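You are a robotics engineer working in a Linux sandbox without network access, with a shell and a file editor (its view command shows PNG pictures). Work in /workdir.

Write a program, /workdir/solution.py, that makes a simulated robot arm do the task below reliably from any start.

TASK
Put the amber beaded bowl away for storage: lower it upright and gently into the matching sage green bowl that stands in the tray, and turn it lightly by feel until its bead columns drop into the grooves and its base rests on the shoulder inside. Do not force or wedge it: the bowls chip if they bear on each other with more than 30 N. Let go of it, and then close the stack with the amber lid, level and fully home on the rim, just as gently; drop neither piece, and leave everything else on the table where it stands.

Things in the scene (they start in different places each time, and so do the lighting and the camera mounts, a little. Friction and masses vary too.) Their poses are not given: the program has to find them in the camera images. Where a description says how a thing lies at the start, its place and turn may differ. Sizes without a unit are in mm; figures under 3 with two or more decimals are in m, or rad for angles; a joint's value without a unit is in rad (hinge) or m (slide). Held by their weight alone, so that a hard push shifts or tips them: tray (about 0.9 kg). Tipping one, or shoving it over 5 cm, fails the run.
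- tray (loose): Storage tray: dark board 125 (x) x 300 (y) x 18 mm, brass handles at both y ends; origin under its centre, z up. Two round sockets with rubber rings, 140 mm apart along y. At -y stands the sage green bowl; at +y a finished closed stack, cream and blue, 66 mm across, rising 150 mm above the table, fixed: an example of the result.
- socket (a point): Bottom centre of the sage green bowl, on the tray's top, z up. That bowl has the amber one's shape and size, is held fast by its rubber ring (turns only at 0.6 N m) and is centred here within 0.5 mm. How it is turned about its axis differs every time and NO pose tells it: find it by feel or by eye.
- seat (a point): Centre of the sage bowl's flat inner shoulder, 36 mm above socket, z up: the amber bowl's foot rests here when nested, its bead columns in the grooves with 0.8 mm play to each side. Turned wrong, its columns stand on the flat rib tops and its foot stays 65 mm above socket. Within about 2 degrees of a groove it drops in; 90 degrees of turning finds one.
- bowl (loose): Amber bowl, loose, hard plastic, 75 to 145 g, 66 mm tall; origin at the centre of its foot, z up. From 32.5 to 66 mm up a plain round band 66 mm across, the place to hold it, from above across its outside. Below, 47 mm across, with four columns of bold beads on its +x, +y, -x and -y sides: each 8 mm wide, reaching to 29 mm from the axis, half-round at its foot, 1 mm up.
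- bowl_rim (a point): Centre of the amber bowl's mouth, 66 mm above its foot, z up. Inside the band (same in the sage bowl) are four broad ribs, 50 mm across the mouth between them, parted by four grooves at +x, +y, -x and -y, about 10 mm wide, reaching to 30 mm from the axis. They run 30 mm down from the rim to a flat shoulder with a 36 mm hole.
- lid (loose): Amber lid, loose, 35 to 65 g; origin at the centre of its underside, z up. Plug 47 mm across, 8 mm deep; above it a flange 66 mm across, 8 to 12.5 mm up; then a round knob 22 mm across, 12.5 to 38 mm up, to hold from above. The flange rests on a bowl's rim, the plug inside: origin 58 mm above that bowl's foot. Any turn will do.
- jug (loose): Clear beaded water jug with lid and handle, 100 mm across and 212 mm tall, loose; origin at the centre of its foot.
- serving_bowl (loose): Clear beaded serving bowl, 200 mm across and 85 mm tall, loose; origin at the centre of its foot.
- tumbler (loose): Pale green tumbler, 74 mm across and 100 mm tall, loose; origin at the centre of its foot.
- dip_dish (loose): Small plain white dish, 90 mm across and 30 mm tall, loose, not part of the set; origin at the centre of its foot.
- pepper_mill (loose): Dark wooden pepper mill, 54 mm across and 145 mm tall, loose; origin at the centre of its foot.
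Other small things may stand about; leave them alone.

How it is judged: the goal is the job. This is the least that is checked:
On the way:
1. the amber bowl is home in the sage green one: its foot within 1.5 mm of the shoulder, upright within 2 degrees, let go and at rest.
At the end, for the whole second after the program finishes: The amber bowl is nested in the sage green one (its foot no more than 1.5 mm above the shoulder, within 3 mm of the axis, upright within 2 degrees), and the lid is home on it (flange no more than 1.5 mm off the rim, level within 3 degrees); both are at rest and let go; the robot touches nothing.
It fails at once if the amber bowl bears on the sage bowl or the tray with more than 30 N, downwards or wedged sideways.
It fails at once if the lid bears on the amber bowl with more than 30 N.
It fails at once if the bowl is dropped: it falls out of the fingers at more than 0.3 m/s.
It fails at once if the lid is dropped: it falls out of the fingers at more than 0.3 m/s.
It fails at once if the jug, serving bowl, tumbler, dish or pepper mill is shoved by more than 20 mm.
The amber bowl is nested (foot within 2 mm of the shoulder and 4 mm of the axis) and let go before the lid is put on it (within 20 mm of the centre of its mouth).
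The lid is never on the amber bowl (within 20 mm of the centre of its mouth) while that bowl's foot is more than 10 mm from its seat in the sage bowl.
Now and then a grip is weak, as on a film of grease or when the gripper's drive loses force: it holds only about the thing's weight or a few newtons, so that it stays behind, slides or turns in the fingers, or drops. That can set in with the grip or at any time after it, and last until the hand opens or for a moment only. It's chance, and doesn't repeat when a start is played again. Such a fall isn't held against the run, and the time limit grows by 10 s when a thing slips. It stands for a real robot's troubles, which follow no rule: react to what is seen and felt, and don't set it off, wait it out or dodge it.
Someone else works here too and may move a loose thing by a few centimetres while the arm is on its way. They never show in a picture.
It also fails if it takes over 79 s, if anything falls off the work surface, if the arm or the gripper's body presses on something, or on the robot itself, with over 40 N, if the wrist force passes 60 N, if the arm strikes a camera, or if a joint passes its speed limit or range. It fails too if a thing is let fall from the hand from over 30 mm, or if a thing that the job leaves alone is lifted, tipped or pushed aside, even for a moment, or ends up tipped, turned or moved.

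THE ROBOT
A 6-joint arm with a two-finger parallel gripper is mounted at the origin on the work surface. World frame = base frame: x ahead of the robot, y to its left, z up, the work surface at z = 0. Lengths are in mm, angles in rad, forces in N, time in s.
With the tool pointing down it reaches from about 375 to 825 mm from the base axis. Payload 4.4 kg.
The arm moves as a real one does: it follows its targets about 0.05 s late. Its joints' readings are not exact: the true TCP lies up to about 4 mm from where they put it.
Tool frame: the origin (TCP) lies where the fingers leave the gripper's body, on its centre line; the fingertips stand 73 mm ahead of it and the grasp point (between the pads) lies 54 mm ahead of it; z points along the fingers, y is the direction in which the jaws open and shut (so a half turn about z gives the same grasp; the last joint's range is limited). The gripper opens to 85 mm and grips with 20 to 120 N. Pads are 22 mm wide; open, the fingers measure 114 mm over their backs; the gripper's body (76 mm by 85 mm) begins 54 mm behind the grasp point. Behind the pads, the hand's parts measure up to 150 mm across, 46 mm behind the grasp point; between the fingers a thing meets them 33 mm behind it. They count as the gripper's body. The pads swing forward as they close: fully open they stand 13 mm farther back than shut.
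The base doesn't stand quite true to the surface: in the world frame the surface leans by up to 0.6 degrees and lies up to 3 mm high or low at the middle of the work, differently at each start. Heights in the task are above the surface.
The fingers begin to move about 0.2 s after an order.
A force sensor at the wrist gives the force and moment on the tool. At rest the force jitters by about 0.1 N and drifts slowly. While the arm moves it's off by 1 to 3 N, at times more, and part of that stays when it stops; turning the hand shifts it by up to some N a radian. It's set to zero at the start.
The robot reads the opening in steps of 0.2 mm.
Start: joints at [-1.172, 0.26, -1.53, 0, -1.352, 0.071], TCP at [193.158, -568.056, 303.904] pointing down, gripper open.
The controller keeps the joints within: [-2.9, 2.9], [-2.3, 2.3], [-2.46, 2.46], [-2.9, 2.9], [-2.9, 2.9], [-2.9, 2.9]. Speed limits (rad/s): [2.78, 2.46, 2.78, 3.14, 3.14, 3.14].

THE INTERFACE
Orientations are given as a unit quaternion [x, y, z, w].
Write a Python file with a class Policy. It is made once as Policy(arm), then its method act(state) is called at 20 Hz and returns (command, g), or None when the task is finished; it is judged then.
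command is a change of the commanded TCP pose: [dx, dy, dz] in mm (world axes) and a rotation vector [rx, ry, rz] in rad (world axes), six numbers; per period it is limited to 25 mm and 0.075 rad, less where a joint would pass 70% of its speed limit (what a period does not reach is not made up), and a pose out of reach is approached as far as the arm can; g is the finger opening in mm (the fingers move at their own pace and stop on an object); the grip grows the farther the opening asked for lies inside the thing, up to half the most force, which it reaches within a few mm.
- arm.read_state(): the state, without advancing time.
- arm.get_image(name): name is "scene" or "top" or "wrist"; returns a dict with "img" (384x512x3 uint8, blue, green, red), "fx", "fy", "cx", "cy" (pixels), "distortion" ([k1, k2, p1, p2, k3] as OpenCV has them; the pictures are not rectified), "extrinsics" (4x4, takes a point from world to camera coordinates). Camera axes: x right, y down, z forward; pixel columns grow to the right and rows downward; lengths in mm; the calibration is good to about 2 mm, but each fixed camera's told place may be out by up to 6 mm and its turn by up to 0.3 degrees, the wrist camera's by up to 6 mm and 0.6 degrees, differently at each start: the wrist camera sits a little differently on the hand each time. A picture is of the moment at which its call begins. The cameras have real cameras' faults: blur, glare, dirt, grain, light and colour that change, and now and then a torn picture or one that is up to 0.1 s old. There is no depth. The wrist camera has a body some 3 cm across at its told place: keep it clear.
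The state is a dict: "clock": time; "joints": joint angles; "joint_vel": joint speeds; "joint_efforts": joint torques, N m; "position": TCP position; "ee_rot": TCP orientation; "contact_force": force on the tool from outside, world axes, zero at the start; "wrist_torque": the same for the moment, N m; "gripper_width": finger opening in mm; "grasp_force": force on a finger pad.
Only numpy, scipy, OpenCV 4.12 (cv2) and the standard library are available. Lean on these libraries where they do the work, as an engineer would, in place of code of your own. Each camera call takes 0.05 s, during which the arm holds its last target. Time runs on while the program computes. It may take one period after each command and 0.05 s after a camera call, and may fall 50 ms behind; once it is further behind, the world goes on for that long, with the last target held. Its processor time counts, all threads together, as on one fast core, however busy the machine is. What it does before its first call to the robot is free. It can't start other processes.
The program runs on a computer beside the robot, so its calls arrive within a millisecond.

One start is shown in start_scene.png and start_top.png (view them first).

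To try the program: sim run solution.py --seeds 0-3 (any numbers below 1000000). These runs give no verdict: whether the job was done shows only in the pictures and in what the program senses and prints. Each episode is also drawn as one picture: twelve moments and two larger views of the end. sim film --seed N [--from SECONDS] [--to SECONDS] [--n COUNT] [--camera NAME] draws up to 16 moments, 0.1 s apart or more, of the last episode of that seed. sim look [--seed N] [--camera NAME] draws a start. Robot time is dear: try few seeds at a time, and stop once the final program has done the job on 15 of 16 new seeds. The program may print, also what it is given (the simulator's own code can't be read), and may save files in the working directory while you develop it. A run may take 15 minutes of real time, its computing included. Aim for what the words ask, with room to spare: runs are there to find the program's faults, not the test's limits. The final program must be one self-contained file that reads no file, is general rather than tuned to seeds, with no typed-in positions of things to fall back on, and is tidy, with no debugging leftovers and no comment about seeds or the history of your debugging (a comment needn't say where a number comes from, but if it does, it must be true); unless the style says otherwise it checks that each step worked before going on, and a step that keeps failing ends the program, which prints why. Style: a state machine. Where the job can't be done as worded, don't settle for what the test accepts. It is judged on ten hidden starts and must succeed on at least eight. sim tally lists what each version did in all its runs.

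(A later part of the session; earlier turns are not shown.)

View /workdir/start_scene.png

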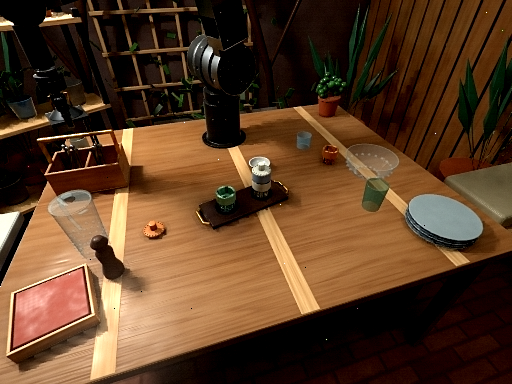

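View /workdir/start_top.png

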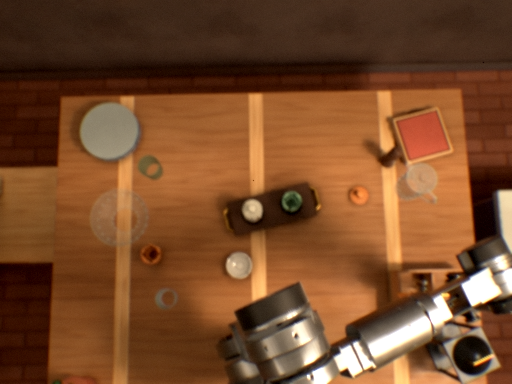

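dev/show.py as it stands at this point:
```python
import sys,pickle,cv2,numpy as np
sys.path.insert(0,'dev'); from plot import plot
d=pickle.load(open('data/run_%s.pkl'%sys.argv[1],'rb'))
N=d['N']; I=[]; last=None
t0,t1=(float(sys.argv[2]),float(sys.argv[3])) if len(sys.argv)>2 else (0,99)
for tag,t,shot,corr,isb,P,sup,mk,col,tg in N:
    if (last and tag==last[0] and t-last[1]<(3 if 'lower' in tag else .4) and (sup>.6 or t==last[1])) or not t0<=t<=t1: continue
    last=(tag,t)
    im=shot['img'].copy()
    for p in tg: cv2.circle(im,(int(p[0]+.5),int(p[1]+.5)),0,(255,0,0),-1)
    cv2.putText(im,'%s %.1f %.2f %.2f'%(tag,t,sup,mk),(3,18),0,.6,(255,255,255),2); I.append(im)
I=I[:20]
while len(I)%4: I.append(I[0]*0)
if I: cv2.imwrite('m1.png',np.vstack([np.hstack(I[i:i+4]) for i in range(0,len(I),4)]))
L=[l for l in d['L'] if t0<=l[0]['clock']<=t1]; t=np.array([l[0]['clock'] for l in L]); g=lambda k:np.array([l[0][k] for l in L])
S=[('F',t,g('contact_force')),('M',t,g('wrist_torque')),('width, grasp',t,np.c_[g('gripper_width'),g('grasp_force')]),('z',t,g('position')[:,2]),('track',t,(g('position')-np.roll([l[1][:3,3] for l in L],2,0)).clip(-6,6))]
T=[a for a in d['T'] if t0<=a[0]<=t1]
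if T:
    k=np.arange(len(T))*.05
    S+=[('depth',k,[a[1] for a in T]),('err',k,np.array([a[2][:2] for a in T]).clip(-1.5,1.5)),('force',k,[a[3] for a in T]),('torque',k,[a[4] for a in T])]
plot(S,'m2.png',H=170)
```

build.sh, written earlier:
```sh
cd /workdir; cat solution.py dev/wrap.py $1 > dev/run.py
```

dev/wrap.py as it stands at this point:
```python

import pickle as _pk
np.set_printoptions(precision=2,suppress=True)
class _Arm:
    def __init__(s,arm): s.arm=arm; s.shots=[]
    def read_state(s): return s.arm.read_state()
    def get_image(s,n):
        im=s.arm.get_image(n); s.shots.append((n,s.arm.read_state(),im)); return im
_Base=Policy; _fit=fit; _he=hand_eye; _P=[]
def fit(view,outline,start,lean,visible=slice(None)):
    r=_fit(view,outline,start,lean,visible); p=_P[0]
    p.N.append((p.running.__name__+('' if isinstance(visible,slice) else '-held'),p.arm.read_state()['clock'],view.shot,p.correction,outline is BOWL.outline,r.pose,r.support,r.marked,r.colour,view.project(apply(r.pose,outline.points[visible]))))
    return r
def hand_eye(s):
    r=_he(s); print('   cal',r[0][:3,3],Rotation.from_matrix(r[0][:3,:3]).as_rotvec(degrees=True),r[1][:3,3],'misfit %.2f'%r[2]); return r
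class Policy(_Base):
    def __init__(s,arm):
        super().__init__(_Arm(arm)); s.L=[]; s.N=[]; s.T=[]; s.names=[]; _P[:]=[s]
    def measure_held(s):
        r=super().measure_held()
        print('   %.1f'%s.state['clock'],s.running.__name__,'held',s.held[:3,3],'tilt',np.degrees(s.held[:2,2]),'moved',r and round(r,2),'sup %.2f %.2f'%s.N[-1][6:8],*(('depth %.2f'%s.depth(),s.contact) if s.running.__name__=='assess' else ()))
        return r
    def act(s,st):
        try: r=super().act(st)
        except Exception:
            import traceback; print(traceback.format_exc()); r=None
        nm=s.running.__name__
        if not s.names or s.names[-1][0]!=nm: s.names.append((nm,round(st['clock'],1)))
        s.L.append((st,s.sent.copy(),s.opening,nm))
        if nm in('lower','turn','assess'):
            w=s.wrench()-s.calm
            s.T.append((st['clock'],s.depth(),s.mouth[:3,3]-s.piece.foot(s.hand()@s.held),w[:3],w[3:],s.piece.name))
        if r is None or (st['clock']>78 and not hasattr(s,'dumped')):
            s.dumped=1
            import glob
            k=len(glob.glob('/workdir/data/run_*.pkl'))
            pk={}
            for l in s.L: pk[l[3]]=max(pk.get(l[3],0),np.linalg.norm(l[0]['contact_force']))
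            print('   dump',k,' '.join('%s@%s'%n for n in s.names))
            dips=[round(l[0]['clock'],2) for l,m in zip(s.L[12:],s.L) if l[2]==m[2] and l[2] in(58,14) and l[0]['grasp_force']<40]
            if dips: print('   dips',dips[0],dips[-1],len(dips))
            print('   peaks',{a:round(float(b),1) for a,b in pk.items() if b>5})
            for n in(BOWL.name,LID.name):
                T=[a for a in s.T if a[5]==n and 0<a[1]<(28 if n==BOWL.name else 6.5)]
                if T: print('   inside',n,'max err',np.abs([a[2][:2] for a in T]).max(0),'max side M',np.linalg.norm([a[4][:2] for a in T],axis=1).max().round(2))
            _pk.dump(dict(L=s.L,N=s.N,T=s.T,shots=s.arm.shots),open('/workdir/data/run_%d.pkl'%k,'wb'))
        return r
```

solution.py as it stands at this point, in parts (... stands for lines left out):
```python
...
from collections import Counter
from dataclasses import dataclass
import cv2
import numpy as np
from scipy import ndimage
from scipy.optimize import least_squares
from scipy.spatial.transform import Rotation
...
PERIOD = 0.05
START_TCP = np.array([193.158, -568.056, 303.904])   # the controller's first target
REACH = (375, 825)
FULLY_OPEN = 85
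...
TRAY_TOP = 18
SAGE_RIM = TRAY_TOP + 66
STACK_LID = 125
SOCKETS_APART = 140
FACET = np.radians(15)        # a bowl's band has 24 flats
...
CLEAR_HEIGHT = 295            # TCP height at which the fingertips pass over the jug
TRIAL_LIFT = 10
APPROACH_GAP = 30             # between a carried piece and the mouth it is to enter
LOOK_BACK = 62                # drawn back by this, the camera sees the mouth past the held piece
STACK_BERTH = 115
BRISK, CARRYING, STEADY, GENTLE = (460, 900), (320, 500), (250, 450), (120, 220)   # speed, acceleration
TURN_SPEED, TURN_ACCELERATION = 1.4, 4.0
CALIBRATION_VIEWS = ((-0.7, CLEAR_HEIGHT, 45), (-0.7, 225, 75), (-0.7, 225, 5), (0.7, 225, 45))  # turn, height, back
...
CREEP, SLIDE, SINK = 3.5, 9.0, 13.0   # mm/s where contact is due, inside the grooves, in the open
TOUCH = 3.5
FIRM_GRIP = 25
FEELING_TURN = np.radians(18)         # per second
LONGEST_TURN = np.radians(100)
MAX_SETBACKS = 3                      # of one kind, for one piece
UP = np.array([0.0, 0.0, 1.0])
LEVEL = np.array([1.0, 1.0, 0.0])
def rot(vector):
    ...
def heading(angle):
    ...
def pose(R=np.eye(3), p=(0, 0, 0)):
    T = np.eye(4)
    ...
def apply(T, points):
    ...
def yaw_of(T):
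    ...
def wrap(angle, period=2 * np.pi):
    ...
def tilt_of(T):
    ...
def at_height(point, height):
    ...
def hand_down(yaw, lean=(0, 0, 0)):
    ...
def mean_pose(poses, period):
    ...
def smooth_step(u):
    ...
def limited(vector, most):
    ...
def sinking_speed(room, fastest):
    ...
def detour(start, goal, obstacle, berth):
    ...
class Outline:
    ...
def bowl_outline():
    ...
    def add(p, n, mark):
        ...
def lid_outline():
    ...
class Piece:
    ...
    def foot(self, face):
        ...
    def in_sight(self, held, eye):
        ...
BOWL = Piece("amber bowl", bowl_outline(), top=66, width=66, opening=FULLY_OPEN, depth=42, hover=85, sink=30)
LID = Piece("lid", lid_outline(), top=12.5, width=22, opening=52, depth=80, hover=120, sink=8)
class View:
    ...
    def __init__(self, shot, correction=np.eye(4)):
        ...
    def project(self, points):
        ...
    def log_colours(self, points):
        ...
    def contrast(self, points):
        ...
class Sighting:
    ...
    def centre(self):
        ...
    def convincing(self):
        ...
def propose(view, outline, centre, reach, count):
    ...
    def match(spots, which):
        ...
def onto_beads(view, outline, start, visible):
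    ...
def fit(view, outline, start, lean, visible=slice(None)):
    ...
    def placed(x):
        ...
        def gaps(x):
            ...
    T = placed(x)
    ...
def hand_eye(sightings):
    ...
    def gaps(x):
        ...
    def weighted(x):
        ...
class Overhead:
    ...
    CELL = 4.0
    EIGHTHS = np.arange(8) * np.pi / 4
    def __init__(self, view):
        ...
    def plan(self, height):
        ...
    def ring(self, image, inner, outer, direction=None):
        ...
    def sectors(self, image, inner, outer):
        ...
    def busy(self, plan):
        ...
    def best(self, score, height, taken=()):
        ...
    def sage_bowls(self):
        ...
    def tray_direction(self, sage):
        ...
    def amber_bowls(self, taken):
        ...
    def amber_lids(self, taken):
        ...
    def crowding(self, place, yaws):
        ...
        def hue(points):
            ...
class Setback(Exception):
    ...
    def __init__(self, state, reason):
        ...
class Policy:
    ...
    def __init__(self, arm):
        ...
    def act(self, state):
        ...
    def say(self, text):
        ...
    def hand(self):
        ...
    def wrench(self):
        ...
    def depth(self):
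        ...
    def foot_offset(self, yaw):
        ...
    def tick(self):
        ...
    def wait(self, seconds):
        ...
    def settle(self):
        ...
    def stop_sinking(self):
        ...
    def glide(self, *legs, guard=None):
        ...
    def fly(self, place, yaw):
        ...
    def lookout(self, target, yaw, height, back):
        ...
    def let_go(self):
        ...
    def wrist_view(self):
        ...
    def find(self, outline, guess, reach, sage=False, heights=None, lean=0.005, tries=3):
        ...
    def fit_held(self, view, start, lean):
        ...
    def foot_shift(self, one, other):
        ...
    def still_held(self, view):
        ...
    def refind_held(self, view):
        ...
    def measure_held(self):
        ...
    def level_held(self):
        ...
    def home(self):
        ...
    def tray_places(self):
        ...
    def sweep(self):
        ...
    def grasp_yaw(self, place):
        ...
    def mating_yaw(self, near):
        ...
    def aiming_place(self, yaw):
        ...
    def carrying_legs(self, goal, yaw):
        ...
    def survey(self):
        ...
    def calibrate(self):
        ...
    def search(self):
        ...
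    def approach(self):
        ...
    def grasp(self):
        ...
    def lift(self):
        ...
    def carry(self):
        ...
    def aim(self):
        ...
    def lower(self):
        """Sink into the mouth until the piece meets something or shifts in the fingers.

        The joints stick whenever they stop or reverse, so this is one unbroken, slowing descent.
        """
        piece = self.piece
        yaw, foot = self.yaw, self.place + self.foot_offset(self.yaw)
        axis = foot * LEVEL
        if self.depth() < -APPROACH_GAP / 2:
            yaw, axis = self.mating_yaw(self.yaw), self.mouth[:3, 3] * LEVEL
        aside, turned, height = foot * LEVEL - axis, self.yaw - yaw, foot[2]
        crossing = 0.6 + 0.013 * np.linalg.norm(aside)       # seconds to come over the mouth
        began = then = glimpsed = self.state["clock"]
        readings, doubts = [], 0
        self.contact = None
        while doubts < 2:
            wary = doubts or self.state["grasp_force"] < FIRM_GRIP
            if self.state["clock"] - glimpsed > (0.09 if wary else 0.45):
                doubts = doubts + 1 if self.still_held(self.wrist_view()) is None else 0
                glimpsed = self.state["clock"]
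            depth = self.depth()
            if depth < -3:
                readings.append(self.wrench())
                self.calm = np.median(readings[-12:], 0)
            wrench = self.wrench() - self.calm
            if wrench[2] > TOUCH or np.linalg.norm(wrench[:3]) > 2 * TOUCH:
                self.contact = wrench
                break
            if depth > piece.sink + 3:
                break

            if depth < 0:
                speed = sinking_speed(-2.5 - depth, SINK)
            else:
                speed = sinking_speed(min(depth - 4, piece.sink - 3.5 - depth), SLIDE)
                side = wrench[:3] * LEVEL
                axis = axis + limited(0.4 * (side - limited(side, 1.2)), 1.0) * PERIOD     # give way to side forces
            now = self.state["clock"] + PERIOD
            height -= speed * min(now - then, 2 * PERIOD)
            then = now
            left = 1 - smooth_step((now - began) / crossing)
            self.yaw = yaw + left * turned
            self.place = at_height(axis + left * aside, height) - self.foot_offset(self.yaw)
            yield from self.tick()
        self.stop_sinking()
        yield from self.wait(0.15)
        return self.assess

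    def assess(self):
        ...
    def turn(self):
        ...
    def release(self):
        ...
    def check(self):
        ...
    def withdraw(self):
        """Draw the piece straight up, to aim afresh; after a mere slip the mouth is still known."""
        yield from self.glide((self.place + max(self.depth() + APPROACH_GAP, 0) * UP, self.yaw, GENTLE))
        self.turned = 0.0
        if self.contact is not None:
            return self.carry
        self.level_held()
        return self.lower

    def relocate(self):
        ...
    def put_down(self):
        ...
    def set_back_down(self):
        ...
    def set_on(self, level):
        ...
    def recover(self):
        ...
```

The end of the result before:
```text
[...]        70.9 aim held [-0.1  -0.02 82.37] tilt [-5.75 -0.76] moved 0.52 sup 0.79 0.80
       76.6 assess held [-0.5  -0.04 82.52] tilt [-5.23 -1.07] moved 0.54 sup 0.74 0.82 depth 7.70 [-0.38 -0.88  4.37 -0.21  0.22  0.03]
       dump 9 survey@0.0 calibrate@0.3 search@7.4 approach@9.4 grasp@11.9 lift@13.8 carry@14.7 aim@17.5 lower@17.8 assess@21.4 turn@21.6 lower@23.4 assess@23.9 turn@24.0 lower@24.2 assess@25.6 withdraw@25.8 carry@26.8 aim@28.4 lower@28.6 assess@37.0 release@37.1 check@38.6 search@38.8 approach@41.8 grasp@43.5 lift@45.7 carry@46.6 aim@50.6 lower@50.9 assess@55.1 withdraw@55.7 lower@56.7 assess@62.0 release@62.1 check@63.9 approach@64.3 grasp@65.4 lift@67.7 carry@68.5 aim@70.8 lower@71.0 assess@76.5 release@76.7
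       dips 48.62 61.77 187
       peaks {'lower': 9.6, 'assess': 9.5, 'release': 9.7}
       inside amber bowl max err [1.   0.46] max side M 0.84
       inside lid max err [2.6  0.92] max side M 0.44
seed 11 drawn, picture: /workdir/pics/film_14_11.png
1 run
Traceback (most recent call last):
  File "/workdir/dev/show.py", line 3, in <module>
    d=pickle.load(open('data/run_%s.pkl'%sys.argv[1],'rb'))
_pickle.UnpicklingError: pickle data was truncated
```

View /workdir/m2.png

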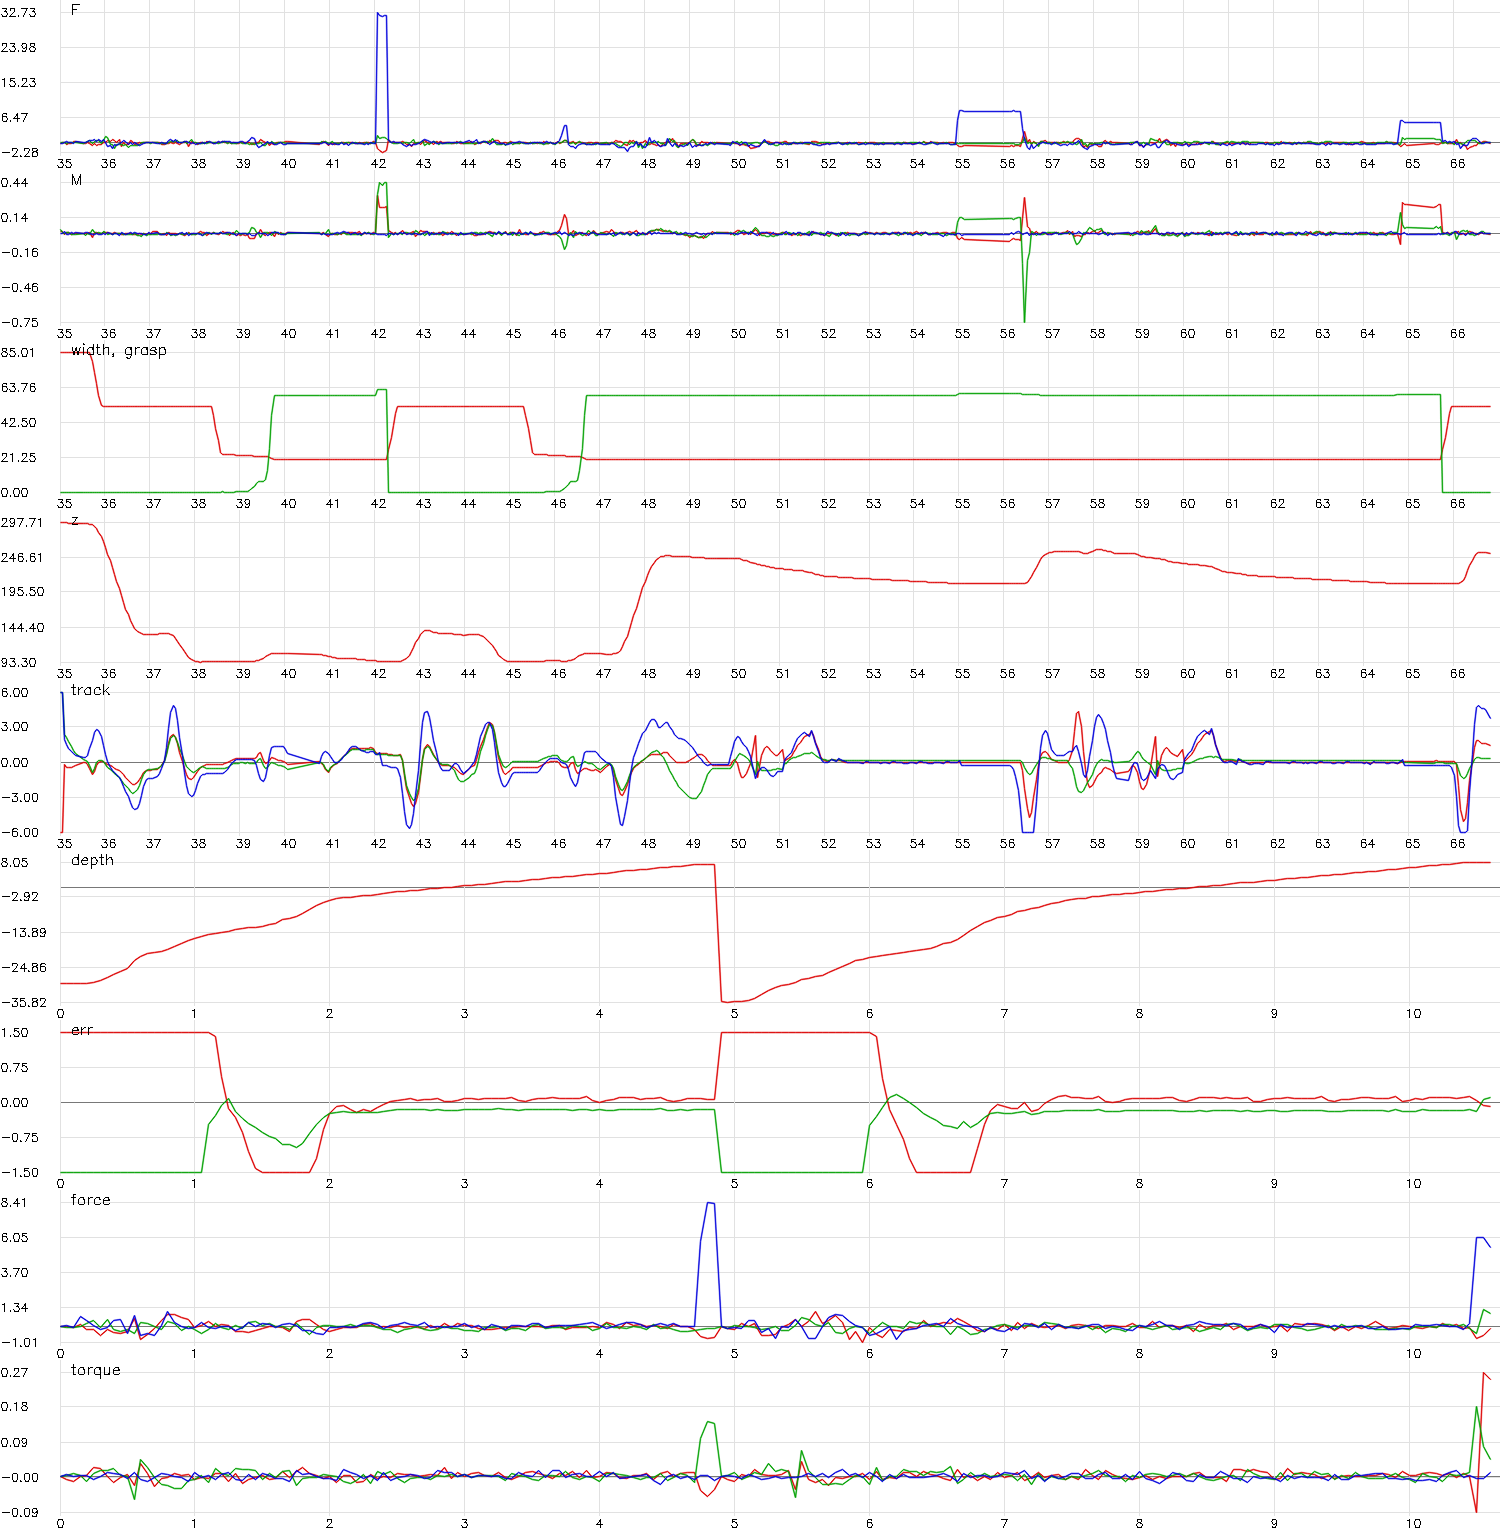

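```bash
cd /workdir; rm data/run_9.pkl; python3 - <<'E'
s=open('solution.py').read()
def rep(a,b):
    global s
    assert s.count(a)==1,(s.count(a),a); s=s.replace(a,b)
rep('''                side = wrench[:3] * LEVEL
                axis = axis + limited(0.4 * (side - limited(side, 1.2)), 1.0) * PERIOD     # give way to side forces
''','''                side, twist = wrench[:3] * LEVEL, wrench[5]          # give way to both
                axis = axis + limited(0.4 * (side - limited(side, 1.2)), 1.0) * PERIOD
                yaw += limited(1.2 * (twist - limited(twist, 0.03)), 0.15) * PERIOD
''')
rep('''        """Draw the piece straight up, to aim afresh; after a mere slip the mouth is still known."""
''','''        """Draw the piece straight up, to aim afresh; the mouth is looked at again if it may have been touched."""
        touched = self.contact is not None or self.depth() > -2
''')
rep('''        if self.contact is not None:
            return self.carry
''','''        if touched:
            return self.carry
''')
open('solution.py','w').write(s)
w=open('dev/wrap.py').read()
w=w.replace("_pk.dump(dict(L=s.L,N=s.N,T=s.T,shots=s.arm.shots)","N=[n for i,n in enumerate(s.N) if not n[0].startswith('lower') or i%6==0]\n            _pk.dump(dict(L=s.L,N=N,T=s.T,shots=s.arm.shots[:4])")
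open('dev/wrap.py','w').write(w)
E
(cat dev/inj.py; echo "YAWERR=-25;BOWLERR=[-.4,.3,0];LIDERR=[-1,2.5,0]") > dev/i1.py; sh dev/build.sh dev/i1.py; sim run dev/run.py --seeds 24; python3 dev/show.py 9 15 70
```

View /workdir/m2.png

```text
seed 24: ran (19.67 s, 0.12 s of it while the program computed)
  peaks (forces smoothed over 0.04 s; joint_speed as a share of its limit): {'wrist_N': 1.6, 'joint_speed': 0.31}; upsets: ['bowl was moved 35 mm at 1.5 s']
  printed:
      6.0 s  the sage bowl is not where it was expected
     10.1 s  the sage bowl is not where it was expected
     14.2 s  the sage bowl is not where it was expected
     18.3 s  giving up: the sage bowl is not where it was expected
       dump 9 survey@0.0 calibrate@0.3
       peaks {}
seed 24 drawn, picture: /workdir/pics/film_15_24.png
1 run
```

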